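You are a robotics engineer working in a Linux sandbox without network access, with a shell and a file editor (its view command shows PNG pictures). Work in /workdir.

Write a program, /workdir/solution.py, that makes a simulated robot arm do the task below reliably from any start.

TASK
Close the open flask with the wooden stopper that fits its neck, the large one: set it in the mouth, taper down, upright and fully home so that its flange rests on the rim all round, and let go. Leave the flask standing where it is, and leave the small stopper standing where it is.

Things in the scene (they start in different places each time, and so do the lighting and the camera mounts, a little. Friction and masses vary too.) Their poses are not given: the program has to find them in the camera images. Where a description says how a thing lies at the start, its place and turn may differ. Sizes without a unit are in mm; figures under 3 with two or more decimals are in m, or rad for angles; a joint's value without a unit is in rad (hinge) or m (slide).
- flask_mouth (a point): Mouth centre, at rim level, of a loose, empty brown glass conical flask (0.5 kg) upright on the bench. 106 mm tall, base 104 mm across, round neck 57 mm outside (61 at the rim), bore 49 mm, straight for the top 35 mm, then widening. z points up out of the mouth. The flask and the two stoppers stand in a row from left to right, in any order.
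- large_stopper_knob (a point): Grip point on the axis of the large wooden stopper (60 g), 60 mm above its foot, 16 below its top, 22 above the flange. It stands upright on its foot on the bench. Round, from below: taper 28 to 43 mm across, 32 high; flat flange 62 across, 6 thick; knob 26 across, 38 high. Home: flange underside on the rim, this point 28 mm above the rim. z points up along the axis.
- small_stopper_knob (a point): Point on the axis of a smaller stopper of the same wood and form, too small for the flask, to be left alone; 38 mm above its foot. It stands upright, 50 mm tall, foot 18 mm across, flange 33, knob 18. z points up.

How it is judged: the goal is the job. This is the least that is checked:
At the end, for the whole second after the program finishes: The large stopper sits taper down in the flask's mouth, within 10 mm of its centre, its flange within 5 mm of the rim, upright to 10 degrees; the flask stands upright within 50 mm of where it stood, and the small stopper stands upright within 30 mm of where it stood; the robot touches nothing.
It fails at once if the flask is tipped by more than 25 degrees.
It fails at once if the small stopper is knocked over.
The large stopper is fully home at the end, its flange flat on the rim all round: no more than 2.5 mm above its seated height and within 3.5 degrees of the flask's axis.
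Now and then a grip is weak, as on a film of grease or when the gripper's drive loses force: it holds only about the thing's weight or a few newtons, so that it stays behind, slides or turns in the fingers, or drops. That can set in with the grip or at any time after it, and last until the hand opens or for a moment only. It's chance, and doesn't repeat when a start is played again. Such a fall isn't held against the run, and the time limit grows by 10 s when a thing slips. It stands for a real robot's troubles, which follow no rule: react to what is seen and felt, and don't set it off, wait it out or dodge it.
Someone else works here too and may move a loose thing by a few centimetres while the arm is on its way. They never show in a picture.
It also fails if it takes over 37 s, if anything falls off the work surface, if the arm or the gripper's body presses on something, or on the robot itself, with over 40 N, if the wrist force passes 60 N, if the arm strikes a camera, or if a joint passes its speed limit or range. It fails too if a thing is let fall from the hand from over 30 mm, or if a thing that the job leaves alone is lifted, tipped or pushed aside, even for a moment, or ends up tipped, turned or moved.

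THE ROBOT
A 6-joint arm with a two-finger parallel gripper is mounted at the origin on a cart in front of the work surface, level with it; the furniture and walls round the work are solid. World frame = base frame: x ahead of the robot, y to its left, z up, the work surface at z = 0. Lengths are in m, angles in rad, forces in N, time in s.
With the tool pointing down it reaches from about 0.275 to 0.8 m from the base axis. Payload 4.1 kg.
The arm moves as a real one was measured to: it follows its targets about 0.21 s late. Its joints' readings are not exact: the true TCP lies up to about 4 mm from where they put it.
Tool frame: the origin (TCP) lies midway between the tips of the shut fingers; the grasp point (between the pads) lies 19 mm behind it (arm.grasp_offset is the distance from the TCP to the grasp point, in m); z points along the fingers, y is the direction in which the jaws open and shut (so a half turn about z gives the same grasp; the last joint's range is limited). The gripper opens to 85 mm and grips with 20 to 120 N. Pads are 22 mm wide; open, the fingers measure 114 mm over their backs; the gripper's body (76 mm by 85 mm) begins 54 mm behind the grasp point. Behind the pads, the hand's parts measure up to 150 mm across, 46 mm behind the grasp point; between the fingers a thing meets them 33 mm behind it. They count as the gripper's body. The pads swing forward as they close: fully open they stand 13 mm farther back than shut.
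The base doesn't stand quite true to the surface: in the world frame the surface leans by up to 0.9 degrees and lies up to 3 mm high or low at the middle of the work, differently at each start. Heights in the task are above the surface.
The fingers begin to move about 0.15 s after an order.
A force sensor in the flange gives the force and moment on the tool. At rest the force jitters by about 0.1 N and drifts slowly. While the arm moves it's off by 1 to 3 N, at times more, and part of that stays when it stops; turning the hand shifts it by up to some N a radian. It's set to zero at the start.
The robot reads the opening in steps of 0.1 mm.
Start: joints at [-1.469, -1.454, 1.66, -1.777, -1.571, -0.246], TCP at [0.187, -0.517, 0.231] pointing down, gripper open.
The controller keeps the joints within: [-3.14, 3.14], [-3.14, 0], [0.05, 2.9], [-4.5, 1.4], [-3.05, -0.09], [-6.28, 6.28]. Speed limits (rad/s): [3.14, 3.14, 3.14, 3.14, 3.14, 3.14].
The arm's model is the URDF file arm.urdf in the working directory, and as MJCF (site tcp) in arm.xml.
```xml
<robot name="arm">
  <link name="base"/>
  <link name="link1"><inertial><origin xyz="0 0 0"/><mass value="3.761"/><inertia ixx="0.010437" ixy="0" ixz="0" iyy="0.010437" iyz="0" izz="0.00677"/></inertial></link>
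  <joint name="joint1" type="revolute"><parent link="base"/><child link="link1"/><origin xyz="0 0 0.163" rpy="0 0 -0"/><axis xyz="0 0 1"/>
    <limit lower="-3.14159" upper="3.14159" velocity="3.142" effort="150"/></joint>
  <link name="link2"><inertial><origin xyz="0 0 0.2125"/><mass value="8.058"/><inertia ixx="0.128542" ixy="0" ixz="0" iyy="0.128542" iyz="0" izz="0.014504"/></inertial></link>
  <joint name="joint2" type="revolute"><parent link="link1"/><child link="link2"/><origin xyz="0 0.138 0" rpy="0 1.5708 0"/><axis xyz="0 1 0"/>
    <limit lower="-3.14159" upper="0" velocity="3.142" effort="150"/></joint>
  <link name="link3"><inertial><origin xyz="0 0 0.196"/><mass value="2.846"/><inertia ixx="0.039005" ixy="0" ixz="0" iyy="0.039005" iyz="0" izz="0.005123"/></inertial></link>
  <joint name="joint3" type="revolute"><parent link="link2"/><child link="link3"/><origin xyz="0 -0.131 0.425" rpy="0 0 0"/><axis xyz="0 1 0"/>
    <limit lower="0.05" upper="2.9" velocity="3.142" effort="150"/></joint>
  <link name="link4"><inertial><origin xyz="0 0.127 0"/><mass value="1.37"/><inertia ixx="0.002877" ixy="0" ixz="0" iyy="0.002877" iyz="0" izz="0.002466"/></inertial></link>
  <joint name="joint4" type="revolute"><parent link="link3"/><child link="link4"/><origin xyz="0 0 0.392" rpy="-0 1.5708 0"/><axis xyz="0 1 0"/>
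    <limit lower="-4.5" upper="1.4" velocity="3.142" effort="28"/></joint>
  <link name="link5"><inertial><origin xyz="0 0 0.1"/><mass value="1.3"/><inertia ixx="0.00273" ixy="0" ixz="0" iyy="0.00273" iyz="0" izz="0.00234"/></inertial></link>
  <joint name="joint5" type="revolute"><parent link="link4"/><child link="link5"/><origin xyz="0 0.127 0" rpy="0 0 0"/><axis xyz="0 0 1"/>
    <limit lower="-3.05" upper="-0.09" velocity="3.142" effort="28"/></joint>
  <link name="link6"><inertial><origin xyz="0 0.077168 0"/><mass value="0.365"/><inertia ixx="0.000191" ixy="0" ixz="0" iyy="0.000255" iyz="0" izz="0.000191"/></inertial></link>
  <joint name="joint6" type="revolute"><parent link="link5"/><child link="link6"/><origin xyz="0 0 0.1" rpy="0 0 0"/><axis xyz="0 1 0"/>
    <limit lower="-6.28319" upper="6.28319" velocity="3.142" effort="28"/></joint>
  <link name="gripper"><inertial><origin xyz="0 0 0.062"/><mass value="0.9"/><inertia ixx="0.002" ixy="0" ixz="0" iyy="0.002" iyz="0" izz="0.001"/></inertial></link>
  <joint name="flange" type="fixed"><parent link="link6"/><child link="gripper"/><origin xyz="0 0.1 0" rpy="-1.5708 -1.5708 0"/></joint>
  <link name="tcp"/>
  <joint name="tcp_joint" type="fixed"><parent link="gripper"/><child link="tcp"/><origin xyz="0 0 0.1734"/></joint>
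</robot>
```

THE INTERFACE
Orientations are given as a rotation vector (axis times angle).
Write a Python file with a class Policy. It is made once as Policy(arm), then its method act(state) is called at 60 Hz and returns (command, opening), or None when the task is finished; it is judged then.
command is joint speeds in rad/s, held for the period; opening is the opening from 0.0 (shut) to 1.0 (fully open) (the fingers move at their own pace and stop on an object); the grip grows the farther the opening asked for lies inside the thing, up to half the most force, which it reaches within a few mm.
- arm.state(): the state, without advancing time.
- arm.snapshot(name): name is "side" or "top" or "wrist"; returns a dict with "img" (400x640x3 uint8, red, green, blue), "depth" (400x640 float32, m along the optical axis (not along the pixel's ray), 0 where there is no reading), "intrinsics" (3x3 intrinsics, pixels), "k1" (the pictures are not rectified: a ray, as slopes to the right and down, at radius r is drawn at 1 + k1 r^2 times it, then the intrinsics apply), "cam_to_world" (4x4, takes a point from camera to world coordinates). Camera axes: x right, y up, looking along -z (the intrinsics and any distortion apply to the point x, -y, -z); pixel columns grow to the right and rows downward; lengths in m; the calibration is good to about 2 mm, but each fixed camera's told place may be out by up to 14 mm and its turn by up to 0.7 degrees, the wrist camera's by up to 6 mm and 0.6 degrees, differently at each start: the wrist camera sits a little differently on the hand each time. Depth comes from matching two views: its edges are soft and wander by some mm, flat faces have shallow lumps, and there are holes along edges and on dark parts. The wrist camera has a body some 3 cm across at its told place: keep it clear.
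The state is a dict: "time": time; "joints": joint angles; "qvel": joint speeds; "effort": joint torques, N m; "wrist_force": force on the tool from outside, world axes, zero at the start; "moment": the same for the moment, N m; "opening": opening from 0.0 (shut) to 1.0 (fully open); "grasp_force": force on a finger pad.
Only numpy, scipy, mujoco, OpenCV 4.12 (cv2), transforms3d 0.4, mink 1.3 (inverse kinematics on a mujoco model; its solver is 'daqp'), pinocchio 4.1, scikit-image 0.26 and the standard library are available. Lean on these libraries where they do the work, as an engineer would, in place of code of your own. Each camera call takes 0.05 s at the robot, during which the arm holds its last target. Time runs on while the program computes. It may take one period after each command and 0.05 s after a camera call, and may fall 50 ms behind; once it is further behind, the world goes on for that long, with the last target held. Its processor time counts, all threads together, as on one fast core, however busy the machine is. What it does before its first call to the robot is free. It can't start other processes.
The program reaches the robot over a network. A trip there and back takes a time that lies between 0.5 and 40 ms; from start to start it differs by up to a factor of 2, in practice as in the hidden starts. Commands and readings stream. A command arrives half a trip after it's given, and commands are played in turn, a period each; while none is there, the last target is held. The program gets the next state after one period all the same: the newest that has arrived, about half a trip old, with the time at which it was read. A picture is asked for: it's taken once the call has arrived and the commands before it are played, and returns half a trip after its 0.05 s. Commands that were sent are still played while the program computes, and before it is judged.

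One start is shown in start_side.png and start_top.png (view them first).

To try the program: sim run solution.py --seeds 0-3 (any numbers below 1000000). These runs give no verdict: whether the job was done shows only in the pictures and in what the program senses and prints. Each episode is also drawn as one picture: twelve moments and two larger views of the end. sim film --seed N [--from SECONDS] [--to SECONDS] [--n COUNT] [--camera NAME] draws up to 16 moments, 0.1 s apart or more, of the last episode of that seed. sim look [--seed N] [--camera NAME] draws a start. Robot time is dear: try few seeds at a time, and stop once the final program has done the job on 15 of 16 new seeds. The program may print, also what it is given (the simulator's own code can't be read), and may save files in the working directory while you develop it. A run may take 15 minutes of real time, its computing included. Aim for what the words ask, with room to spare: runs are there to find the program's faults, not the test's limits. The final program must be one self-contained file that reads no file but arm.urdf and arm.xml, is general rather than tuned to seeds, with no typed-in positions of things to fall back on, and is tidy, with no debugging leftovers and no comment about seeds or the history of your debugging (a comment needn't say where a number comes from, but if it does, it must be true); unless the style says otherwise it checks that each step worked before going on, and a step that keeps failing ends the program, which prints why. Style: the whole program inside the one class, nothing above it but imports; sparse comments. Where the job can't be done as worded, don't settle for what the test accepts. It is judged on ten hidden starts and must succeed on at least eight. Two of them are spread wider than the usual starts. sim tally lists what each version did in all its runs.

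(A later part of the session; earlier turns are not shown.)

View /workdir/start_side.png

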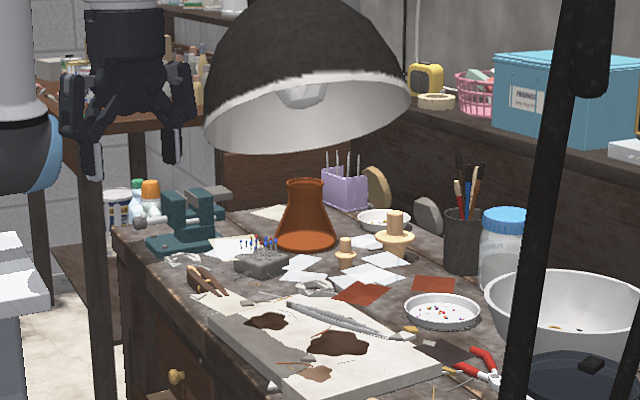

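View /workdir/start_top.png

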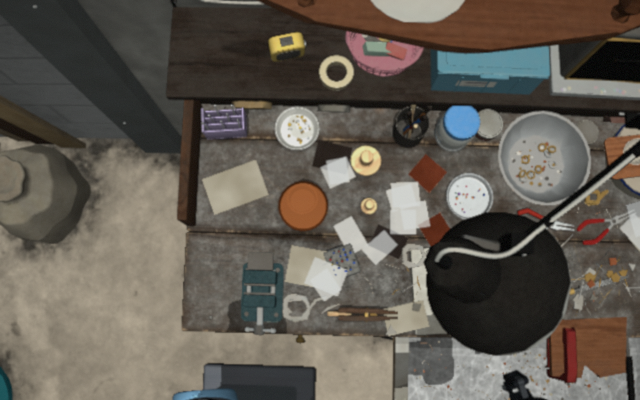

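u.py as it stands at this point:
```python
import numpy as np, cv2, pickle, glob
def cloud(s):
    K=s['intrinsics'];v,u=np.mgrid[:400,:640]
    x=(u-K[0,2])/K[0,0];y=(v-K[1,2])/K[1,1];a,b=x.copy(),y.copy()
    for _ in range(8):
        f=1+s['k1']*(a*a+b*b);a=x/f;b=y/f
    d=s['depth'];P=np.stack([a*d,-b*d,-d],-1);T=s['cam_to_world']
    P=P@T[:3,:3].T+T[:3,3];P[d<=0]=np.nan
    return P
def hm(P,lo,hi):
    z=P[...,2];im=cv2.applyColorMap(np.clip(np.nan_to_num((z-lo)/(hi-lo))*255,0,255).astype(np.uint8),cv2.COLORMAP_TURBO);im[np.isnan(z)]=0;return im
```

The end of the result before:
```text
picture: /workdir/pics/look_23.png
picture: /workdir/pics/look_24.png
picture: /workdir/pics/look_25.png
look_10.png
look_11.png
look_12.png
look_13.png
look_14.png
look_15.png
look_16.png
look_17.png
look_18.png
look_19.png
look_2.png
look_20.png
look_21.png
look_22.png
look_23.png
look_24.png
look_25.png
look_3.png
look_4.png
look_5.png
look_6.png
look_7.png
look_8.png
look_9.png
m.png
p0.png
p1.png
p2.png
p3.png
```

```bash
cd /workdir; python3 -c "
import cv2,numpy as np
I=[cv2.imread('pics/look_%d.png'%i) for i in range(2,26)];print(I[0].shape)
I=[cv2.resize(i,(640,400))[80:350,170:490] for i in I]
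cv2.imwrite('pics/looks.png',np.vstack([np.hstack(I[k:k+6]) for k in range(0,24,6)]))"
```

View /workdir/pics/looks.png

```text
(400, 640, 3)
```

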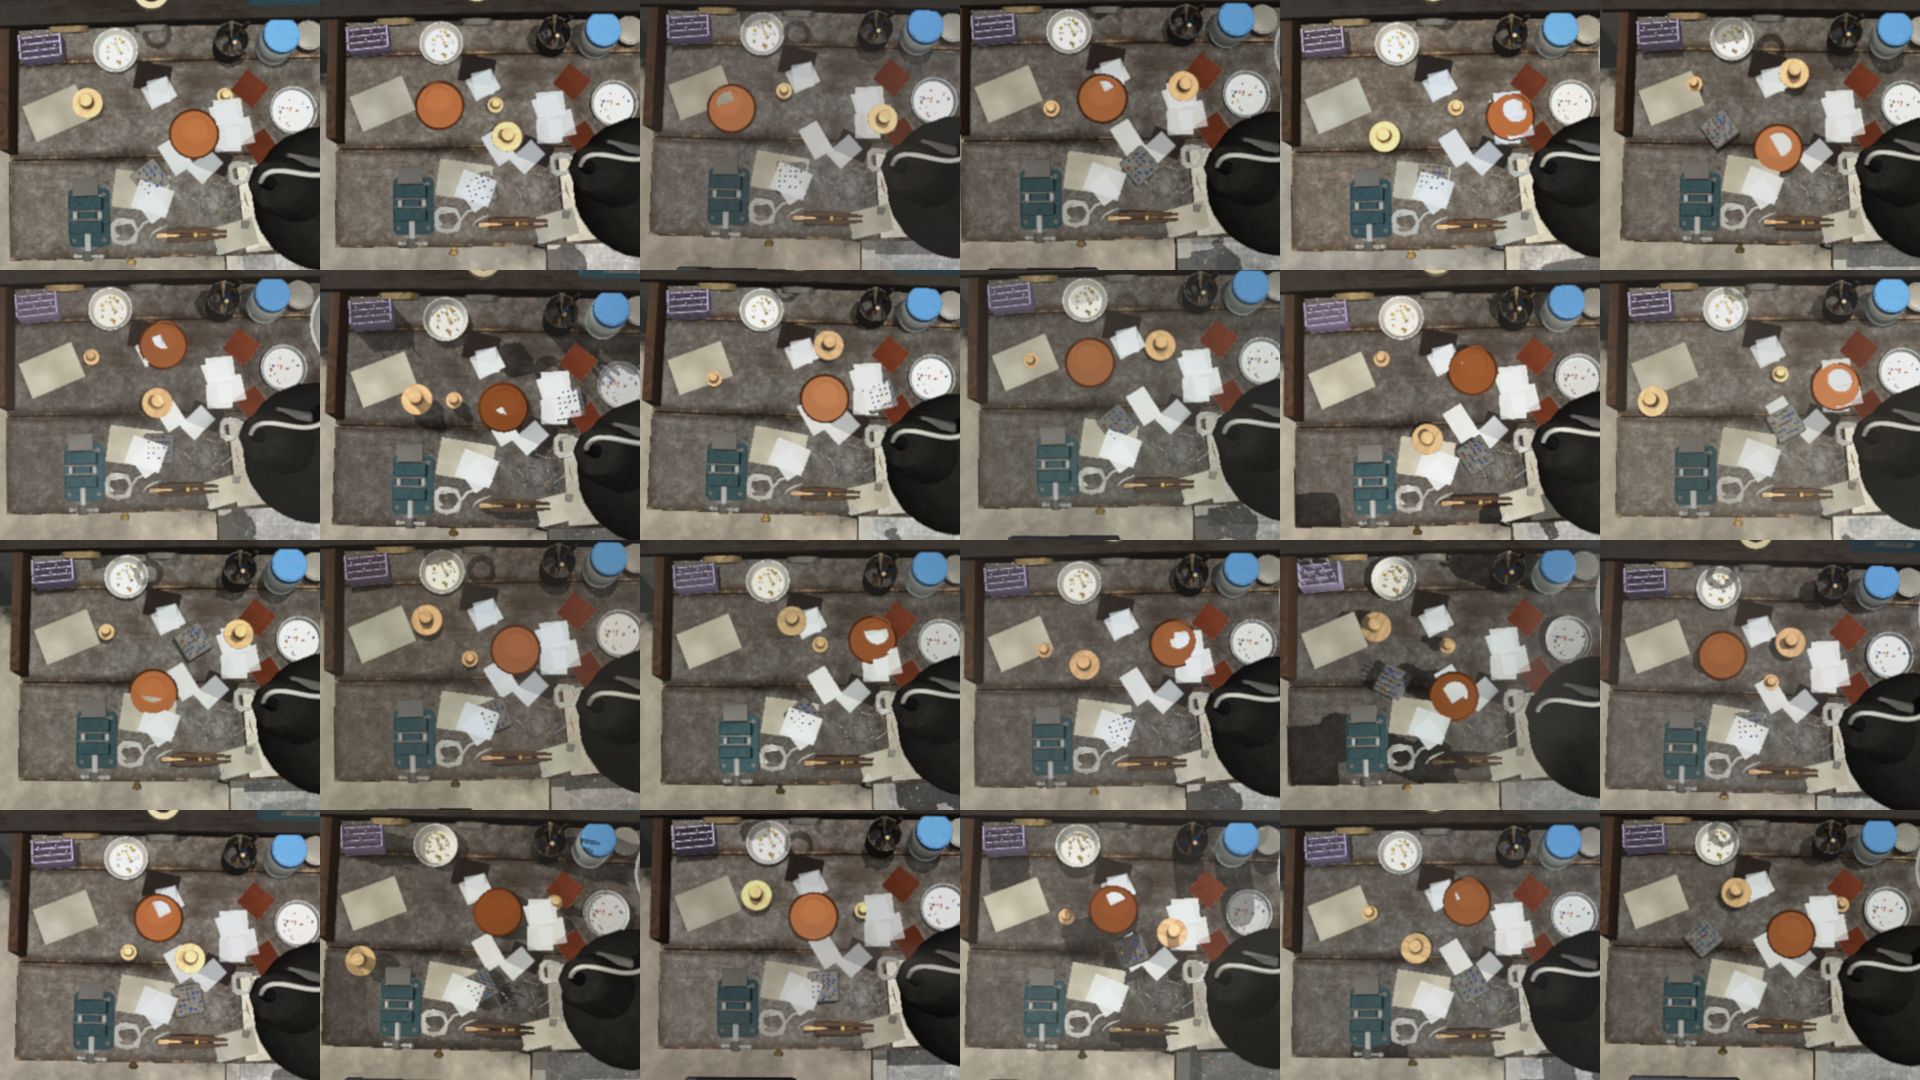

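```bash
cd /workdir; cat > c.py <<'E'
from u import *
import mujoco
from scipy.spatial import cKDTree
from scipy.spatial.transform import Rotation as Ro
m=mujoco.MjModel.from_xml_path('arm.xml');D=mujoco.MjData(m)
q0=np.array([-1.469,-1.454,1.66,-1.777,-1.571,-.246])
def fk(q):
    D.qpos[:]=q;mujoco.mj_kinematics(m,D);mujoco.mj_comPos(m,D);return D.site_xpos[0].copy(),D.site_xmat[0].reshape(3,3).copy()
def ik(p,R,q):
    q=q.copy();J=np.zeros((6,6))
    for _ in range(50):
        a,B=fk(q);e=np.r_[p-a,Ro.from_matrix(R@B.T).as_rotvec()]
        if abs(e).max()<1e-6:break
        mujoco.mj_jacSite(m,D,J[:3],J[3:],0);dq=np.linalg.solve(J.T@J+1e-5*np.eye(6),J.T@e);q+=dq/max(1,abs(dq).max()/.4)
    return q
if __name__=='__main__':
  p,R=fk(q0);print(p,R)
  fs=sorted(glob.glob('data/p_*'));d=pickle.load(open(fs[0],'rb'))
  T=d['wrist']['cam_to_world'];print(R.T@(T[:3,3]-p),R.T@T[:3,:3])
  P=np.vstack([cloud(d[n]).reshape(-1,3) for n in ('side','top')])
  L=P[(P[:,2]>.2)&(P[:,0]>.28)&(P[:,0]<.62)&(P[:,1]>-.65)&(P[:,1]<-.25)]
  t=cKDTree(L);L=L[t.query(L,12)[0][:,-1]<.008];t=cKDTree(L)
  for z in np.arange(.26,.66,.03):
    S=L[abs(L[:,2]-z)<.015]
    if len(S):print(round(z,2),S.min(0)[:2].round(3),S.max(0)[:2].round(3),np.hypot(*S[:,:2].T).min().round(3))
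  caps=[(3,(0,0,0),(0,0,.39),.04),(4,(0,-.02,0),(0,.12,0),.04),(5,(0,0,-.02),(0,0,.11),.04),(6,(0,-.02,0),(0,.2,0),.045)]
  def clr():
    return [round(t.query(D.xpos[b]+np.linspace(a,c,20)@D.xmat[b].reshape(3,3).T)[0].min()-r,3) for b,a,c,r in caps]
  for xy in [(.57,-.32),(.62,-.33),(.52,-.26),(.5,-.2),(.48,-.16),(.55,-.36)]:
    for z in (.04,.14,.19):
      o=[]
      for tilt in (0,10,20,30):
        Rt=Ro.from_euler('x',-tilt,degrees=True).as_matrix()@np.array([[0,1,0],[1,0,0],[0,0,-1.]])
        q=ik(np.r_[xy,z],Rt,np.array([-.5,-1.4,1.6,-1.8,-1.57,0]));o.append(float(min(clr())))
      print(xy,z,o)
E
python3 c.py
```

```text
[ 0.18744383 -0.51692049  0.23154047] [[ 3.40830353e-01 -9.40124798e-01 -1.86121257e-04]
 [-9.40124806e-01 -3.40830313e-01 -2.17259785e-04]
 [ 1.40815545e-04  2.49025940e-04 -9.99999959e-01]]
[ 0.07694572 -0.00130371 -0.14223778] [[-9.51143265e-04  9.54104594e-01  2.99472067e-01]
 [ 9.99999391e-01  1.07517302e-03 -2.49388300e-04]
 [-5.59926808e-04  2.99471647e-01 -9.54105036e-01]]
0.26 [ 0.305 -0.491] [ 0.527 -0.355] 0.502
0.29 [ 0.284 -0.519] [ 0.527 -0.361] 0.525
0.32 [ 0.289 -0.582] [ 0.507 -0.356] 0.513
0.35 [ 0.298 -0.58 ] [ 0.513 -0.355] 0.513
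0.38 [ 0.316 -0.566] [ 0.505 -0.36 ] 0.52
0.41 [ 0.337 -0.539] [ 0.486 -0.36 ] 0.526
0.44 [ 0.373 -0.492] [ 0.47  -0.378] 0.535
0.47 [ 0.377 -0.442] [ 0.465 -0.335] 0.519
0.5 [ 0.383 -0.465] [ 0.467 -0.33 ] 0.519
0.53 [ 0.395 -0.496] [ 0.492 -0.332] 0.527
0.56 [ 0.429 -0.557] [ 0.539 -0.333] 0.543
0.59 [ 0.514 -0.576] [ 0.562 -0.523] 0.734
0.62 [ 0.548 -0.573] [ 0.559 -0.56 ] 0.784
(0.57, -0.32) 0.04 [-0.02, 0.001, 0.024, 0.057]
(0.57, -0.32) 0.14 [-0.022, -0.004, 0.031, 0.058]
(0.57, -0.32) 0.19 [-0.027, -0.005, 0.03, 0.063]
(0.62, -0.33) 0.04 [-0.0, 0.008, 0.023, 0.051]
(0.62, -0.33) 0.14 [-0.004, 0.019, 0.044, 0.071]
(0.62, -0.33) 0.19 [-0.026, 0.0, 0.032, 0.071]
(0.52, -0.26) 0.04 [0.019, 0.052, 0.083, 0.111]
(0.52, -0.26) 0.14 [0.023, 0.052, 0.083, 0.105]
(0.52, -0.26) 0.19 [0.016, 0.043, 0.076, 0.11]
(0.5, -0.2) 0.04 [0.07, 0.102, 0.132, 0.159]
(0.5, -0.2) 0.14 [0.074, 0.103, 0.132, 0.155]
(0.5, -0.2) 0.19 [0.061, 0.089, 0.12, 0.155]
(0.48, -0.16) 0.04 [0.107, 0.137, 0.167, 0.193]
(0.48, -0.16) 0.14 [0.111, 0.138, 0.166, 0.19]
(0.48, -0.16) 0.19 [0.097, 0.124, 0.153, 0.185]
(0.55, -0.36) 0.04 [-0.034, -0.02, -0.001, 0.03]
(0.55, -0.36) 0.14 [-0.036, -0.032, 0.0, 0.026]
(0.55, -0.36) 0.19 [-0.037, -0.018, 0.006, 0.031]
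```

```bash
cd /workdir; cat > c2.py <<'E'
from u import *
from c import fk
rows=[]
for f in sorted(glob.glob('data/p_*')):
    d=pickle.load(open(f,'rb'));s=d['wrist'];p,R=fk(d['st']['joints'])
    P=(cloud(s)-p)@R
    ok=(P[...,2]>-.035)&(P[...,2]<.01)&(abs(P[...,0])<.03)&(abs(P[...,1])<.07)
    Q=P[ok]*1000
    im=np.zeros((300,1200,3),np.uint8)
    for x,y,z in Q:
        im[int(150+x*5),int(400+y*5)]=(255,255,255) if z>-25 else (0,0,255)
        im[int(200+z*5),int(1000+x*5)]=(255,255,0) if y>0 else (0,255,255)
    cv2.line(im,(400,0),(400,300),(0,255,0));cv2.line(im,(0,150),(800,150),(0,255,0));cv2.line(im,(1000,0),(1000,300),(0,255,0));cv2.line(im,(800,200),(1200,200),(0,255,0))
    rows.append(np.hstack([im,cv2.resize(s['img'][240:360,180:500,::-1],(800,300))]))
cv2.imwrite('pics/f.png',np.vstack(rows))
I=[cv2.imread('pics/look_%d.png'%i)[80:350,170:490] for i in range(2,26)]
A=np.vstack([np.hstack(I[k:k+6]) for k in range(0,24,6)]);H=cv2.cvtColor(A,cv2.COLOR_BGR2HSV)
for n,ps in dict(fl=[(194,133),(440,105),(731,115),(1102,105),(1779,162),(503,395),(1089,362),(1472,370),(515,650),(1453,710),(497,913),(1790,935)],st=[(78,103),(498,136),(873,118),(1174,86),(1375,136),(407,400),(1151,345),(418,620),(782,620),(1370,630),(351,961),(747,895),(1163,933)],pap=[(249,88),(60,110),(1840,620),(1000,918)]).items():
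    print(n,[H[y,x].tolist() for x,y in ps])
E
python3 c2.py
```

View /workdir/pics/f.png

```text
fl [[12, 163, 191], [12, 162, 189], [11, 146, 169], [12, 156, 163], [12, 150, 180], [12, 182, 140], [12, 143, 160], [12, 172, 157], [11, 147, 156], [12, 171, 130], [11, 185, 135], [12, 168, 149]]
st [[18, 99, 226], [18, 99, 157], [20, 87, 215], [18, 105, 224], [21, 96, 234], [19, 93, 244], [18, 102, 209], [16, 110, 202], [18, 101, 182], [17, 101, 101], [18, 109, 203], [29, 77, 214], [16, 99, 222]]
pap [[8, 179, 107], [24, 36, 172], [7, 136, 101], [24, 32, 209]]
```

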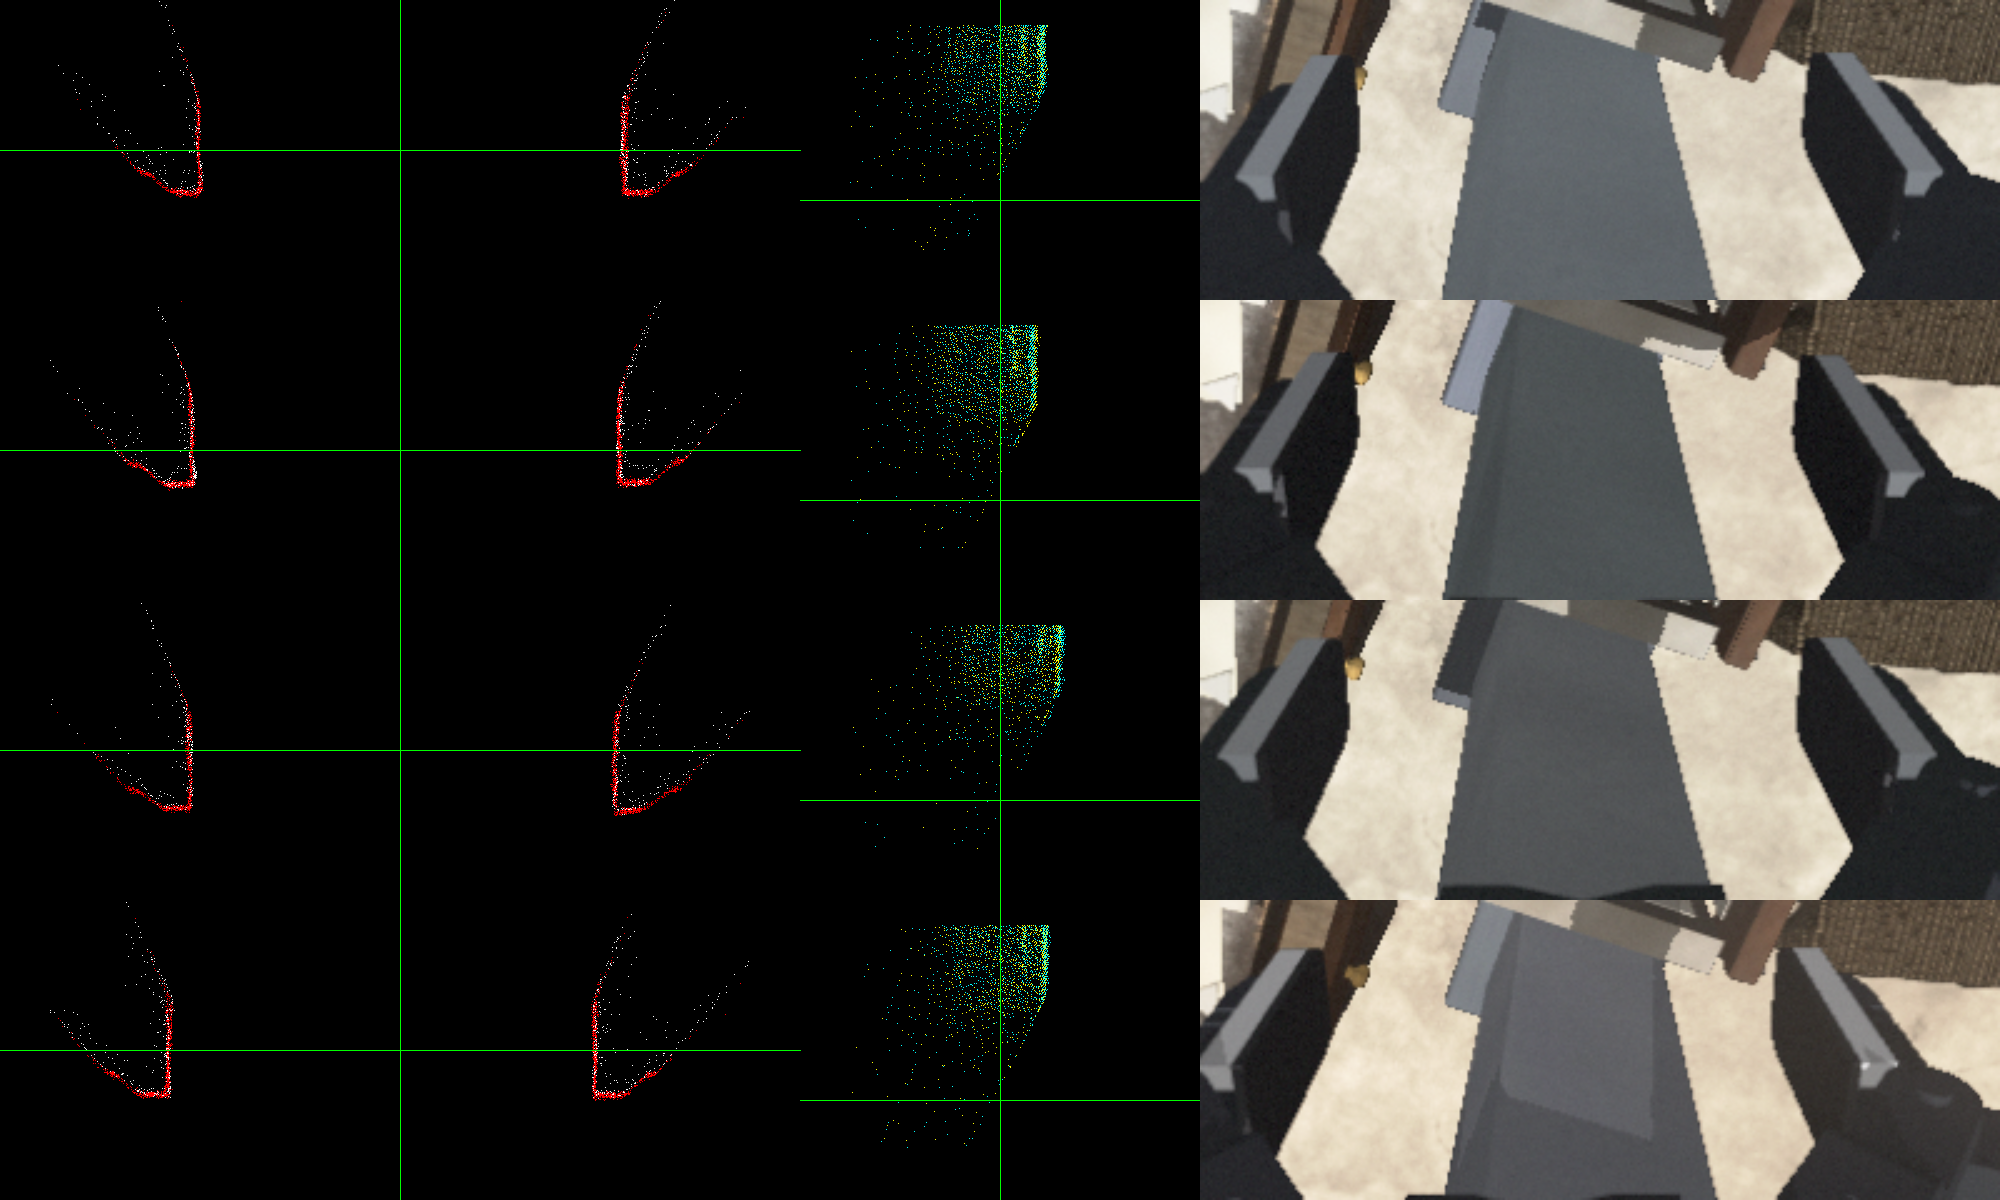

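```bash
cd /workdir; cat > solution.py <<'E'
from pathlib import Path

import cv2
import mink
import mujoco
import numpy as np
from scipy.interpolate import PchipInterpolator
from scipy.ndimage import map_coordinates
from scipy.optimize import least_squares
from scipy.spatial import cKDTree
from scipy.spatial.transform import Rotation


class Policy:
    """Finds the large stopper and the flask, and seats the one in the other.

    A thing's pose is (foot, axis); the hand's is (TCP position, rotation matrix).
    """

    class Failure(Exception):
        """A step cannot be done: the program ends."""

    class Retry(Exception):
        """A step went wrong: let go, look again and start over."""

    DT = 1 / 60
    UP = np.array([0.0, 0.0, 1.0])
    Q_LOW = np.array([-3.14, -3.14, 0.05, -4.5, -3.05, -6.28]) + 0.1
    Q_HIGH = np.array([3.14, 0.0, 2.9, 1.4, -0.09, 6.28]) - 0.1
    Q_SPEED = np.array([1.3, 1.3, 1.3, 1.6, 1.6, 2.2])
    Q_TUCKED = np.array([0.0, -1.95, 2.15, -1.77, -np.pi / 2, 0.0])

    # Half sections (radius, height) in mm, and colours as HSV bounds.
    SECTION = {
        "stopper": [(0, 0), (14, 0), (21.5, 32), (31, 32), (31, 38), (13, 38), (13, 76), (0, 76)],
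        "flask": [(0, 0), (52, 0), (52, 6), (28.5, 71), (28.5, 101), (30.5, 101), (30.5, 106),
                  (24.5, 106), (24.5, 71), (0, 71)],
    }
    COLOUR = {"stopper": ((13, 45, 50), (34, 135, 255)), "flask": ((7, 120, 35), (17, 255, 255))}
    RIM = 0.106
    FLANGE = 0.032
    GRIP = 0.064
    KNOB = 0.026
    STROKE = 0.085
    PAD = 0.011
    OPEN = 0.75
    TRAVEL_Z = 0.18
    MARGIN = 0.03
    LEANS = np.radians([10, 20, 30, 0, 40, -45, -60, 55, -75, -85])

    def __init__(self, arm):
        self.arm = arm
        beside = Path(globals().get("__file__", ".")).with_name("arm.xml")
        self.model = mujoco.MjModel.from_xml_path(str(beside if beside.exists() else "arm.xml"))
        self.config = mink.Configuration(self.model)
        self.task = mink.FrameTask("tcp", "site", 1.0, 0.3, lm_damping=0.01)
        self.fields = {kind: self.distance_field(s) for kind, s in self.SECTION.items()}
        self.make_spheres()
        self.opening = 1.0
        self.held = None
        self.program = self.run()

    def act(self, state):
        self.state = state
        try:
            speed = next(self.program)
        except StopIteration:
            return None
        except self.Failure as why:
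            print(f"Giving up: {why}")
            return None
        self.q = self.q + speed * self.DT
        return speed, self.opening

    # ---- The job

    def run(self):
        self.q = np.array(self.state["joints"])
        self.calibrate_wrist()
        self.survey()
        self.opening = self.OPEN
        for _ in range(5):
            try:
                yield from self.pick()
                yield from self.carry()
                yield from self.insert()
            except self.Retry as why:
                print(f"{self.state['time']:.1f} s: {why}")
            yield from self.let_go()
            yield from self.find_stopper()
            if self.is_home():
                print("The stopper is home.")
                return
        raise self.Failure("the stopper is still not home after five tries")

    def pick(self):
        planned = None
        for _ in range(5):
            if planned is None or self.differs(planned, self.stopper, 0.012, 0.2):
                planned = self.stopper
                self.lean, turn = self.plan_grasp()
                p, R = self.grasp_pose(self.stopper, self.lean, turn)
                yield from self.rise()
                yield from self.travel(self.over(p - 0.045 * R[:, 2]), R)
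                yield from self.find_stopper()
                continue
            aimed = self.stopper
            p, R = self.grasp_pose(aimed, self.lean, turn)
            yield from self.line([(p - 0.045 * R[:, 2], R)], 0.25)
            yield from self.find_stopper()
            if not self.differs(aimed, self.stopper, 0.006, 0.1):
                break
        else:
            raise self.Retry("the stopper keeps moving")

        p, R = self.grasp_pose(self.stopper, self.lean, turn)
        yield from self.line([(p - 0.035 * R[:, 2], R), (p, R)], 0.08, self.force_guard(8.0))
        if self.stopped:
            raise self.Retry("the hand met something on its way to the knob")
        seen = self.locate("stopper", self.look(), self.stopper)
        if seen is None or self.differs(seen, self.stopper, 0.006, 0.15):
            raise self.Retry("the knob is not between the pads")
        self.opening = 0.0
        yield from self.wait_for_fingers()
        if abs(self.state["opening"] * self.STROKE - self.KNOB) > 0.005:
            raise self.Retry("the fingers did not shut on the knob")
        self.held = self.in_hand(seen, self.hand())
        self.check_grip(self.look())

    def carry(self):
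        p, R = self.hand()
        first = self.held
        yield from self.line([(p + 0.012 * self.UP, R)], 0.08)
        self.check_grip(self.look())
        if self.differs(first, self.held, 0.004, 0.1):
            yield from self.set_down(self.stopper[0][2] - self.in_world(first, (p, R))[0][2])
            raise self.Retry("the stopper slid in the fingers as it was lifted")
        rise = self.flask[0][2] + self.RIM + 0.025 - self.stopper[0][2]
        yield from self.line([(p + (0.012 + max(rise, 0.01)) * self.UP, R)], 0.25, self.dropped)
        self.check_grip(self.look())
        yield from self.travel(*self.plan_placing(), self.dropped)

    def insert(self):
        for gap in (0.057, 0.040, 0.040, 0.040, 0.040):
            shot = self.look()
            self.check_grip(shot)
            flask = self.locate("flask", shot, self.flask, reach=0.07)
            if flask is None:
                raise self.Failure("the flask is not to be seen below the stopper")
            self.flask = flask
            off, height, tilt = self.seating()
            if off < 0.002 and height < 0.045 and tilt < 0.04:
                break
            yield from self.line([self.placing_pose(0.057 if off > 0.008 else 0.040)], 0.1, self.dropped)
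        else:
            raise self.Failure("the stopper cannot be lined up with the mouth")
        yield from self.line([self.placing_pose(0.004)], 0.06, self.force_guard(5.0))
        self.check_grip(self.look())
        if not self.stopped:
            yield from self.line([self.placing_pose(-0.004)], 0.008, self.force_guard(2.0), settle=False)
            yield from self.settle()
        self.check_grip(self.look())

    def set_down(self, height):
        p, R = self.hand()
        yield from self.line([(p - max(height, 0.0) * self.UP, R)], 0.04, self.force_guard(4.0))

    def let_go(self):
        self.held = None
        self.opening = self.OPEN
        yield from self.wait_for_fingers()
        p, R = self.hand()
        yield from self.line([(p - 0.05 * R[:, 2], R)], 0.15)

    def rise(self):
        p, R = self.hand()
        if p[2] < self.TRAVEL_Z - 0.01:
            yield from self.line([(self.over(p), R)], 0.25, settle=False)

    def find_stopper(self):
        shot = self.look()
        self.flask = self.locate("flask", shot, self.flask, reach=0.06) or self.flask
        found = self.locate("stopper", shot, self.stopper, reach=0.07)
        if found is None:
            raise self.Failure("the large stopper is not to be seen")
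        self.stopper = found
        yield np.zeros(6)

    def check_grip(self, shot):
        if self.dropped():
            raise self.Retry("the stopper fell from the fingers")
        seen = self.locate("stopper", shot, self.in_world(self.held, shot["hand"]))
        if seen is None:
            raise self.Retry("the stopper is not to be seen in the fingers")
        self.stopper = seen
        self.held = self.in_hand(seen, shot["hand"])

    def dropped(self):
        return self.state["opening"] * self.STROKE < self.KNOB - 0.008

    def seating(self):
        """The flange's offset from the mouth, its height over the rim, and its tilt."""
        foot, axis = self.stopper
        d = foot + self.FLANGE * axis - self.flask[0] - self.RIM * self.UP
        return np.hypot(d[0], d[1]), d[2], np.arccos(min(axis[2], 1.0))

    def is_home(self):
        off, height, tilt = self.seating()
        return off < 0.006 and abs(height) < 0.0025 and tilt < np.radians(3.5)

    def differs(self, a, b, distance, angle):
        shift = a[0] - b[0] + self.GRIP * (a[1] - b[1])
        return np.linalg.norm(shift) > distance or a[1] @ b[1] < np.cos(angle)

    # ---- Poses and planning

    def hand(self, q=None):
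        self.config.update(self.q if q is None else q)
        site = self.config.data.site("tcp")
        return site.xpos.copy(), site.xmat.reshape(3, 3).copy()

    @staticmethod
    def in_hand(pose, hand):
        return (pose[0] - hand[0]) @ hand[1], pose[1] @ hand[1]

    @staticmethod
    def in_world(pose, hand):
        return hand[0] + hand[1] @ pose[0], hand[1] @ pose[1]

    @staticmethod
    def swing(a, b):
        return Rotation.align_vectors([b], [a])[0].as_matrix()

    def over(self, p):
        return np.array([p[0], p[1], max(p[2], self.TRAVEL_Z)])

    def ik(self, p, R, seed=None):
        self.config.update(self.q if seed is None else seed)
        self.task.set_target(mink.SE3.from_rotation_and_translation(mink.SO3.from_matrix(R), p))
        for _ in range(25):
            step = mink.solve_ik(self.config, [self.task], 1.0, "daqp", damping=1e-6, limits=[])
            size = np.abs(step).max()
            q = self.config.q + step / max(1.0, size / 0.5)
            self.config.update(np.clip(q, self.Q_LOW, self.Q_HIGH))
            if size < 1e-3:
                reached = np.abs(self.task.compute_error(self.config)).max() < 1e-4
                return self.config.q.copy() if reached else None
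        return None

    def far_ik(self, p, R):
        """IK from an elbow-up posture that faces the goal, with the last joint turned least."""
        seed = np.array([np.arctan2(p[1], p[0]) - 0.2, -1.3, 1.6, -1.87, -np.pi / 2, 0.0])
        relative = self.hand(seed)[1].T @ R
        seed[5] = np.arctan2(relative[1, 0] - relative[0, 1], relative[0, 0] + relative[1, 1])
        q = self.ik(p, R, seed)
        if q is not None:
            nearest = q[5] + 2 * np.pi * np.round((self.q[5] - q[5]) / (2 * np.pi))
            q[5] = nearest if abs(nearest) < 5.5 else q[5]
        return q

    def grasp_pose(self, stopper, lean, turn):
        """The hand on the knob, turned about the stopper's axis and leaning about the jaws' axis."""
        foot, axis = stopper
        R = self.swing(self.UP, axis) @ Rotation.from_euler("ZYX", [turn, lean, np.pi]).as_matrix()
        knob = foot + self.GRIP * axis
        depth = self.arm.grasp_offset
        if axis[2] < 0.7 and R[2, 2] < -0.3:
            bench = knob[2] + (self.FLANGE + 0.003 - self.GRIP) * axis[2] - 0.031 * np.hypot(*axis[:2])
            room = knob[2] - bench - 0.005 - self.PAD * abs(R[2, 0]) - 0.04 * abs(R[2, 1])
            depth = min(depth, room / -R[2, 2])
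        return knob + depth * R[:, 2], R

    def placing_pose(self, gap, turn=0.0):
        """The hand's pose that has the stopper upright, its flange this far over the rim."""
        foot, axis = self.held
        R = self.hand()[1]
        R = Rotation.from_euler("z", turn).as_matrix() @ self.swing(R @ axis, self.UP) @ R
        return self.flask[0] + (self.RIM + gap - self.FLANGE) * self.UP - R @ foot, R

    def best_of(self, options):
        """The first (key, poses) that is clear of everything, else the clearest."""
        best = (-np.inf, None)
        for key, poses in options:
            room = np.inf
            for p, R in poses:
                q = self.far_ik(p, R)
                room = -np.inf if q is None else min(room, self.clearance(q))
                if room <= best[0]:
                    break
            else:
                best = (room, key)
                if room >= self.MARGIN:
                    break
        return best

    @staticmethod
    def turns(around):
        return around + np.radians(sorted(range(-160, 181, 20), key=abs))

    def plan_grasp(self):
        foot, axis = self.stopper
        upright = axis[2] > 0.7
        best = (-np.inf, None)
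        for lean in self.LEANS:
            if upright:
                turns = self.turns(np.radians(120))
            else:
                turns = np.arctan2(axis[1], axis[0]) + np.array([0.0, np.pi])
            grasps = [(turn, self.grasp_pose(self.stopper, lean, turn)) for turn in turns]
            room, turn = self.best_of(
                (turn, [(p, R), (self.over(p), R), (self.over(p - 0.045 * R[:, 2]), R)])
                for turn, (p, R) in grasps
                if R[2, 2] < -0.65 and (p - foot - self.GRIP * axis) @ R[:, 2] > 0.004)
            if room > best[0]:
                seated = (self.flask[0] + (self.RIM - self.FLANGE) * self.UP, self.UP)
                places = (self.grasp_pose(seated, lean, t) for t in self.turns(np.pi / 2))
                room = min(room, self.best_of((0, [(p, R), (p + 0.057 * self.UP, R)]) for p, R in places)[0])
            if room > best[0] + 0.002:
                best = (room, (lean, turn))
            if room >= self.MARGIN:
                break
        if best[0] < 0.0:
            raise self.Failure("there is no room to take the stopper and set it in the flask")
        return best[1]

    def plan_placing(self):
        room, turn = self.best_of(
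            (turn, [self.placing_pose(0.0, turn), self.placing_pose(0.057, turn)]) for turn in self.turns(0.0))
        if turn is None:
            raise self.Failure("the flask is out of reach")
        return self.placing_pose(0.057, turn)

    def make_spheres(self):
        """Covers the robot with spheres: rows of (body, x, y, z, radius)."""
        rods = [("link2", (0, 0, 0.15), (0, 0, 0.425), 0.06, 6),
                ("link3", (0, 0, 0), (0, 0, 0.39), 0.045, 10),
                ("link4", (0, -0.015, 0), (0, 0.12, 0), 0.043, 5),
                ("link5", (0, 0, -0.01), (0, 0, 0.11), 0.043, 4),
                ("link6", (0, -0.02, 0), (0, 0.1, 0), 0.043, 4),
                ("gripper", (0, 0, 0.03), (0, 0, 0.07), 0.046, 2),
                ("gripper", (0, -0.05, 0.105), (0, 0.05, 0.105), 0.022, 2),
                ("gripper", (0, -0.04, 0.135), (0, 0.04, 0.135), 0.015, 2),
                ("gripper", (0.077, 0, 0.031), (0.077, 0, 0.031), 0.028, 1)]
        rows = np.array([(self.model.body(name).id, *p, r) for name, a, b, r, n in rods
                         for p in np.linspace(a, b, n)])
        self.bodies, self.centres, self.radii = rows[:, 0].astype(int), rows[:, 1:4], rows[:, 4]
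        self.of_hand = self.bodies == self.model.body("gripper").id
        self.of_arm = self.bodies <= self.model.body("link4").id

    def spheres(self, q):
        self.config.update(q)
        data = self.config.data
        turned = np.einsum("nij,nj->ni", data.xmat[self.bodies].reshape(-1, 3, 3), self.centres)
        return data.xpos[self.bodies] + turned

    def clearance(self, q):
        c, r = self.spheres(q), self.radii
        scene = self.obstacles.query(c, distance_upper_bound=0.12)[0] - r
        bench = c[:, 2] - r + self.MARGIN - 0.005
        d = c - self.flask[0]
        flask = self.distance("flask", np.maximum(np.hypot(d[:, 0], d[:, 1]), 0.026), d[:, 2]) - r + 0.01
        between = np.linalg.norm(c[self.of_hand, None] - c[self.of_arm], axis=2)
        itself = between - r[self.of_hand, None] - r[self.of_arm] + 0.01
        return min(scene.min(), bench.min(), flask.min(), itself.min())

    # ---- Motion

    def spline(self, waypoints, speed):
        """A joint path from the present target, over the time it takes at top speed."""
        qs = np.array([self.q, *waypoints])
        ps = np.array([self.hand(q)[0] for q in qs])
        times = np.maximum(np.abs(np.diff(qs, axis=0) / self.Q_SPEED).max(axis=1),
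                           np.linalg.norm(np.diff(ps, axis=0), axis=1) / speed)
        return PchipInterpolator(np.r_[0, np.cumsum(times + 1e-4)], qs)

    def follow(self, path, stop=None, settle=True):
        length = path.x[-1]
        ramp = int(np.clip(0.5 * np.sqrt(length), 0.15, 0.45) / self.DT)
        rate = np.convolve(np.ones(int(length / self.DT) + 1), np.hanning(ramp + 2)[1:-1])
        self.stopped = False
        for q in path(length * np.cumsum(rate) / rate.sum()):
            if stop and stop():
                self.stopped = True
                yield from self.halt()
                break
            yield np.clip((q - self.q) / self.DT, -2.8, 2.8)
        if settle:
            yield from self.settle()

    def halt(self):
        """Takes the target back to where the lagging arm is."""
        if self.held is None or not self.dropped():
            speed = np.clip((self.state["joints"] - self.q) / (4 * self.DT), -1.0, 1.0)
            for _ in range(4):
                yield speed

    def line(self, poses, speed, stop=None, settle=True):
        (p0, R0), qs = self.hand(), [self.q]
        for p, R in poses:
            turn = Rotation.from_matrix(R @ R0.T).as_rotvec()
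            count = int(max(np.linalg.norm(p - p0) / 0.025, np.linalg.norm(turn) / 0.2)) + 1
            for s in np.arange(1, count + 1) / count:
                qs.append(self.ik(p0 + s * (p - p0), Rotation.from_rotvec(s * turn).as_matrix() @ R0, qs[-1]))
                if qs[-1] is None:
                    raise self.Failure("a pose on the way is out of reach")
            p0, R0 = p, R
        yield from self.follow(self.spline(qs[1:], speed), stop, settle)

    def travel(self, p, R, stop=None):
        """Moves to a far pose by the shortest route that is clear."""
        goal = self.far_ik(p, R)
        if goal is None:
            raise self.Failure("the goal is out of reach")
        routes = [[]]
        middle = (self.q + goal) / 2
        p_mid, R_mid = self.hand(middle)
        for shift in ((0, 0, 0.04), (0, 0.06, 0.02), (-0.06, 0.06, 0.04), (0, 0.12, 0.06)):
            via = self.ik(p_mid + shift, R_mid, middle)
            if via is not None:
                routes.append([via])
        for past in (0.0, 0.25):
            routes.append([self.Q_TUCKED + [self.q[0], 0, 0, 0, 0, 0.8 * self.q[5] + 0.2 * goal[5]],
                           self.Q_TUCKED + [goal[0] + past, 0, 0, 0, 0, 0.2 * self.q[5] + 0.8 * goal[5]]])
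        wanted = min(self.MARGIN, self.clearance(self.q), self.clearance(goal)) - 0.005
        best = (-np.inf, None)
        for route in routes:
            path = self.spline([*route, goal], 0.6 if self.held is None else 0.3)
            room = min(self.clearance(q) for q in path(np.linspace(0, path.x[-1], 30)))
            if room > best[0]:
                best = (room, path)
            if room >= wanted:
                break
        if best[0] < min(wanted, 0.0):
            raise self.Failure("there is no clear route")
        yield from self.follow(best[1], stop)

    def settle(self):
        for tick in range(45):
            if tick >= 12 and np.abs(self.state["qvel"]).max() < 0.01:
                return
            yield np.zeros(6)

    def wait_for_fingers(self):
        history = []
        while len(history) < 24 or (len(history) < 90 and abs(history[-1] - history[-6]) > 0.003):
            history.append(self.state["opening"])
            yield np.zeros(6)

    def force_guard(self, limit):
        rest = np.array(self.state["wrist_force"])
        return lambda: np.linalg.norm(self.state["wrist_force"] - rest) > limit

    # ---- Seeing

    @staticmethod
    def points(shot, mask, most):
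        """World points of at most so many masked pixels, and the area in m^2 each stands for."""
        v, u = np.nonzero(mask & (shot["depth"] > 0))
        if len(u) == 0:
            return np.zeros((0, 3)), np.zeros(0)
        share = max(1.0, len(u) / most)
        pick = np.random.default_rng(0).permutation(len(u))[:most]
        u, v = u[pick], v[pick]
        K, T = shot["intrinsics"], shot["cam_to_world"]
        rays = cv2.undistortPoints(np.c_[u, v][:, None].astype(float), K, np.array([shot["k1"], 0, 0, 0]))[:, 0]
        depth = shot["depth"][v, u]
        local = np.c_[rays[:, 0], -rays[:, 1], -np.ones(len(u))] * depth[:, None]
        return local @ T[:3, :3].T + T[:3, 3], share * (depth / K[0, 0]) ** 2

    def coloured(self, kind, shot, erode):
        hsv = cv2.cvtColor(shot["img"], cv2.COLOR_RGB2HSV)
        mask = cv2.inRange(hsv, *self.COLOUR[kind])
        mask = cv2.morphologyEx(mask, cv2.MORPH_CLOSE, np.ones((3, 3), np.uint8))
        return self.points(shot, cv2.erode(mask, np.ones((erode, erode), np.uint8)) > 0, 5000)

    def calibrate_wrist(self):
        """Corrects the wrist camera's told place by the open pads' faces and front edges."""
        shot = self.arm.snapshot("wrist")
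        p, R = self.hand()
        hand = np.block([[R, p[:, None]], [np.zeros(3), 1.0]])
        self.camera_to_hand = np.linalg.inv(hand) @ shot["cam_to_world"]
        x, y, z = ((self.points(shot, shot["depth"] < 0.2, 60000)[0] - p) @ R).T
        pads = (z > -0.042) & (z < -0.026) & (np.abs(y) < 0.06) & (np.abs(x) < 0.025)
        if min((pads & (y > 0)).sum(), (pads & (y < 0)).sum()) < 50:
            raise self.Failure("the wrist camera does not see the pads")
        front = np.percentile(x[pads], 92)
        faces = pads & (x < front - 0.003) & (x > front - 0.012)
        middle = (np.percentile(y[faces & (y > 0)], 25) + np.percentile(y[faces & (y < 0)], 75)) / 2
        self.mount_error = np.array([front - self.PAD, middle, 0.0])

    def look(self):
        shot = dict(self.arm.snapshot("wrist"))
        T = np.array(shot["cam_to_world"])
        hand = T @ np.linalg.inv(self.camera_to_hand)
        T[:3, 3] -= hand[:3, :3] @ self.mount_error
        shot.update(cam_to_world=T, hand=(hand[:3, 3], hand[:3, :3]))
        return shot

    def survey(self):
        """Finds the two things roughly from above, and maps what the arm must keep clear of."""
        top, side = self.arm.snapshot("top"), self.arm.snapshot("side")
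        clouds = [self.points(shot, shot["depth"] < 2.2, 60000)[0] for shot in (top, side)]
        z = clouds[0][:, 2]
        self.bench_from_top = np.percentile(z[np.abs(z) < 0.03], 35)
        self.flask, self.stopper = self.spot("flask", top), self.spot("stopper", top)
        if self.flask is None or self.stopper is None:
            raise self.Failure("the flask and the large stopper are not both to be seen from above")

        cloud = np.vstack(clouds)
        radius = np.hypot(cloud[:, 0], cloud[:, 1])
        cloud = cloud[(cloud[:, 2] > 0.045) & (radius > 0.25) & (radius < 1.0)]
        voxels, counts = np.unique(np.round(cloud / 0.01).astype(int), axis=0, return_counts=True)
        cloud = 0.01 * voxels
        tree = cKDTree(cloud)
        keep = tree.query(cloud, 10, distance_upper_bound=0.021)[0][:, -1] < np.inf
        for centre, r in zip(self.spheres(self.q), self.radii):
            keep[tree.query_ball_point(centre, r + 0.04)] = False
        for foot, _ in (self.flask, self.stopper):
            keep &= (np.linalg.norm(cloud[:, :2] - foot[:2], axis=1) > 0.065) | (cloud[:, 2] > 0.14)
        self.obstacles = cKDTree(cloud[keep])

    def spot(self, kind, top):
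        """The place where the top view shows a raised disc of the thing's colour and size."""
        radius, low, high = {"stopper": (0.031, 0.015, 0.09), "flask": (0.047, 0.02, 0.125)}[kind]
        points, area = self.coloured(kind, top, 1)
        z = points[:, 2] - self.bench_from_top
        keep = (z > low) & (z < high) & (np.hypot(points[:, 0], points[:, 1]) < 0.82)
        xy, area = points[keep, :2], area[keep]
        if len(xy) < 20:
            return None
        centres = xy[:500]
        for _ in range(4):
            distance = np.linalg.norm(centres[:, None] - xy, axis=2)
            inside = (distance < radius + 0.004) * area
            score = inside.sum(axis=1) - 2 * ((distance > radius + 0.008) & (distance < radius + 0.025)) @ area
            best = np.argsort(-score)[:40]
            centres = inside[best] @ xy / inside[best].sum(axis=1, keepdims=True)
        if score.max() < 0.35 * np.pi * radius ** 2:
            return None
        return np.r_[centres[0], 0.0], self.UP

    @staticmethod
    def distance_field(section):
        """Signed distance in m to a solid of revolution, on a 1 mm grid of radius and height."""
        outline = np.float32(section + [(-r, h) for r, h in section[-2:0:-1]])
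        return np.array([[-1e-3 * cv2.pointPolygonTest(outline, (float(r), float(h)), True)
                          for h in range(-100, 250)] for r in range(200)])

    def distance(self, kind, r, h):
        return map_coordinates(self.fields[kind], [1e3 * r, 1e3 * h + 100], order=1, mode="nearest")

    def misfit(self, kind, points, foot, axis):
        d = points - foot[..., None, :]
        h = d @ axis
        return self.distance(kind, np.sqrt(np.maximum((d * d).sum(axis=-1) - h * h, 0.0)), h)

    def locate(self, kind, shot, guess, reach=0.0):
        """Fits the thing's shape to a wrist picture, searching this far round a guess."""
        foot, axis = guess
        points, area = self.coloured(kind, shot, 5)
        near = np.linalg.norm(points - foot - 0.045 * axis, axis=1) < 0.075 + reach
        if kind == "flask":
            near &= points[:, 2] > foot[2] + 0.015
        points, area = points[near], area[near]
        if len(points) < 60:
            return None
        if reach:
            steps = np.arange(-reach, reach + 1e-6, 0.007)
            feet = foot + np.array([(x, y, 0.0) for x in steps for y in steps])
            cost = np.minimum(np.abs(self.misfit(kind, points[:200], feet, axis)), 0.01).sum(axis=1)
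            foot = feet[cost.argmin()]
        foot, axis = self.refine(kind, points[:700], foot, axis)
        error = np.abs(self.misfit(kind, points, foot, axis))
        fitted = area[error < 0.002].sum()
        self.quality = (fitted * 1e4, fitted / max(area[error < 0.015].sum(), 1e-9), np.median(error[error < 0.015]) * 1e3)
        if fitted < 0.0009 or fitted < 0.6 * area[error < 0.015].sum():
            return None
        return foot, axis

    def refine(self, kind, points, foot, axis):
        across = self.swing(self.UP, axis)[:, :2]
        middle = foot + 0.04 * axis

        def pose(x):
            new = axis + across @ x[3:] / 0.03 if len(x) > 3 else axis
            new = new / np.linalg.norm(new)
            return middle + x[:3] - 0.04 * new, new

        x = np.zeros(5 if kind == "stopper" else 3)
        for scale in (0.004, 0.001):
            x = least_squares(lambda x: self.misfit(kind, points, *pose(x)), x, loss="cauchy",
                              f_scale=scale, x_scale=0.01, ftol=1e-4, gtol=None, max_nfev=15).x
        return pose(x)
E
cat > hook.py <<'E'


import pickle as _pk, time as _tm
_Base = Policy
class _Arm:
    def __init__(s, arm, o): s.a=arm; s.o=o; s.grasp_offset=arm.grasp_offset
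    def state(s): return s.a.state()
    def snapshot(s, n):
        d=s.a.snapshot(n); s.o.shots.append((n, s.o.state['time'], d)); return d
class Policy(_Base):
    def __init__(s, arm):
        s.shots=[]; s.log=[]; s.fits=[]; s.id=int(_tm.time()*1000)%10**8
        super().__init__(_Arm(arm,s))
    def act(s, st):
        try: r=super().act(st)
        except Exception:
            s.dump(); raise
        s.log.append(np.r_[st['time'],st['joints'],s.q,st['wrist_force'],st['opening'],st['grasp_force'],s.opening])
        if r is None or (st['time']>36 and len(s.log)%120==0): s.dump()
        return r
    def dump(s):
        print('dump',s.id,'mount',(s.mount_error*1e3).round(1))
        _pk.dump(dict(shots=s.shots,log=np.array(s.log),fits=s.fits,mount=s.mount_error,c2h=s.camera_to_hand),open('/workdir/data/r_%d.pkl'%s.id,'wb'))
    def locate(s,kind,shot,*a,**k):
        s.quality=(0,0,0)
        r=super().locate(kind,shot,*a,**k)
        s.fits.append((len(s.shots)-1,kind,r,shot['cam_to_world']))
        if VERBOSE or r is None:
            h='' if r is None or kind=='flask' else 'hand %s %s'%tuple((v*1e3).round(1) for v in s.in_hand((r[0]+s.GRIP*r[1],r[1]),shot['hand']))
            print('%.1f #%d'%(s.state['time'],len(s.shots)-1),kind,None if r is None else ((r[0]*1e3).round(1).tolist(),(r[1]*1e3).round(0).tolist()),np.round(s.quality,2),h,'F',s.state['wrist_force'].round(1))
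        return r
    def plan_grasp(s):
        t=_tm.process_time();r=super().plan_grasp();print('%.1f plan'%s.state['time'],np.degrees(r).round(),'cpu %.2f'%(_tm.process_time()-t),'stopper',s.stopper[0].round(3),s.stopper[1].round(2),'flask',s.flask[0].round(3));return r
    def is_home(s):
        o,h,t=s.seating();print('%.1f seating off %.1f h %.1f tilt %.1f'%(s.state['time'],o*1e3,h*1e3,np.degrees(t)));return super().is_home()
E
cat > mk.sh <<'E'
(cat solution.py; echo "VERBOSE=${V:-1}"; cat hook.py $1) > dev.py
E
cat > off.py <<'E'
from u import *
from solution import Policy
import time
for f in sorted(glob.glob('data/p_*')):
    d=pickle.load(open(f,'rb'))
    class A:
        grasp_offset=.019
        def snapshot(s,n):return d[n]
    P=Policy(A());P.state=d['st'];P.q=d['st']['joints'].copy()
    t=time.time();P.calibrate_wrist();P.survey();t1=time.time()
    g=P.plan_grasp();t2=time.time()
    print(P.mount_error*1e3,P.flask[0],P.stopper[0],np.degrees(g),P.obstacles.n,t1-t,t2-t1,P.clearance(P.q),P.hand(P.Q_TUCKED)[0])
    p,R=P.grasp_pose(P.stopper,*g);print(R[:,0],R[:,2])
    def fol(path,stop):
        print(path.x,[round(P.clearance(q),3) for q in path(np.linspace(0,path.x[-1],15))]);yield
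    P.follow=fol;list(P.travel(P.over(p-.045*R[:,2]),R));print(time.time()-t2)
E
python3 off.py
```

```text
[-2.17999948  2.32417525  0.        ] [ 0.56964845 -0.07740303  0.        ] [ 0.62598093 -0.29734434  0.        ] [ 20. 100.] 8863 0.35817503929138184 0.10274267196655273 0.04042172419240892 [0.32664065 0.13399936 0.20644839]
[-0.16317591  0.92541658 -0.34202014] [ 0.05939117 -0.33682409 -0.93969262]
[0.         0.38202308 1.10934131 1.72021643] [np.float64(0.04), np.float64(0.062), np.float64(0.069), np.float64(0.072), np.float64(0.062), np.float64(0.073), np.float64(0.085), np.float64(0.085), np.float64(0.085), np.float64(0.085), np.float64(0.085), np.float64(0.085), np.float64(0.085), np.float64(0.063), np.float64(0.045)]
0.11951065063476562
[-3.98224728  1.12653718  0.        ] [ 0.61346664 -0.22273851  0.        ] [ 0.6525186  -0.00941553  0.        ] [ 20. 220.] 9163 0.4065117835998535 0.14178943634033203 0.04042172302993153 [0.32664065 0.13399936 0.20644839]
[-0.71984631 -0.60402277 -0.34202014] [ 0.26200263  0.21984631 -0.93969262]
[0.         0.38202308 1.23229767 1.72396795] [np.float64(0.04), np.float64(0.048), np.float64(0.069), np.float64(0.085), np.float64(0.085), np.float64(0.085), np.float64(0.085), np.float64(0.085), np.float64(0.085), np.float64(0.085), np.float64(0.085), np.float64(0.085), np.float64(0.086), np.float64(0.086), np.float64(0.058)]
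0.12804126739501953
[1.14165919 0.58521239 0.        ] [ 0.60930056 -0.25520435  0.        ] [ 0.48755677 -0.26770788  0.        ] [ 10. 120.] 8902 0.4111814498901367 0.020867109298706055 0.040229270587408966 [0.32664065 0.13399936 0.20644839]
[-0.49240388  0.85286853 -0.17364818] [ 0.08682409 -0.15038373 -0.98480775]
[0.         0.38202308 1.08223147 1.44077212] [np.float64(0.04), np.float64(0.044), np.float64(0.053), np.float64(0.067), np.float64(0.069), np.float64(0.06), np.float64(0.079), np.float64(0.085), np.float64(0.085), np.float64(0.085), np.float64(0.085), np.float64(0.085), np.float64(0.084), np.float64(0.079), np.float64(0.05)]
0.12192344665527344
[-1.69241797 -3.61465035  0.        ] [ 0.56692717 -0.30040443  0.        ] [ 0.61603069 -0.16762713  0.        ] [ 30. 120.] 8198 0.4389457702636719 0.16175580024719238 0.04112548952234384 [0.32664065 0.13399936 0.20644839]
[-0.4330127  0.75      -0.5      ] [ 0.25      -0.4330127 -0.8660254]
[0.         0.38202308 1.26631348 1.79255216] [np.float64(0.041), np.float64(0.058), np.float64(0.051), np.float64(0.058), np.float64(0.043), np.float64(0.052), np.float64(0.085), np.float64(0.085), np.float64(0.085), np.float64(0.085), np.float64(0.085), np.float64(0.085), np.float64(0.085), np.float64(0.083), np.float64(0.066)]
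0.11527013778686523
```

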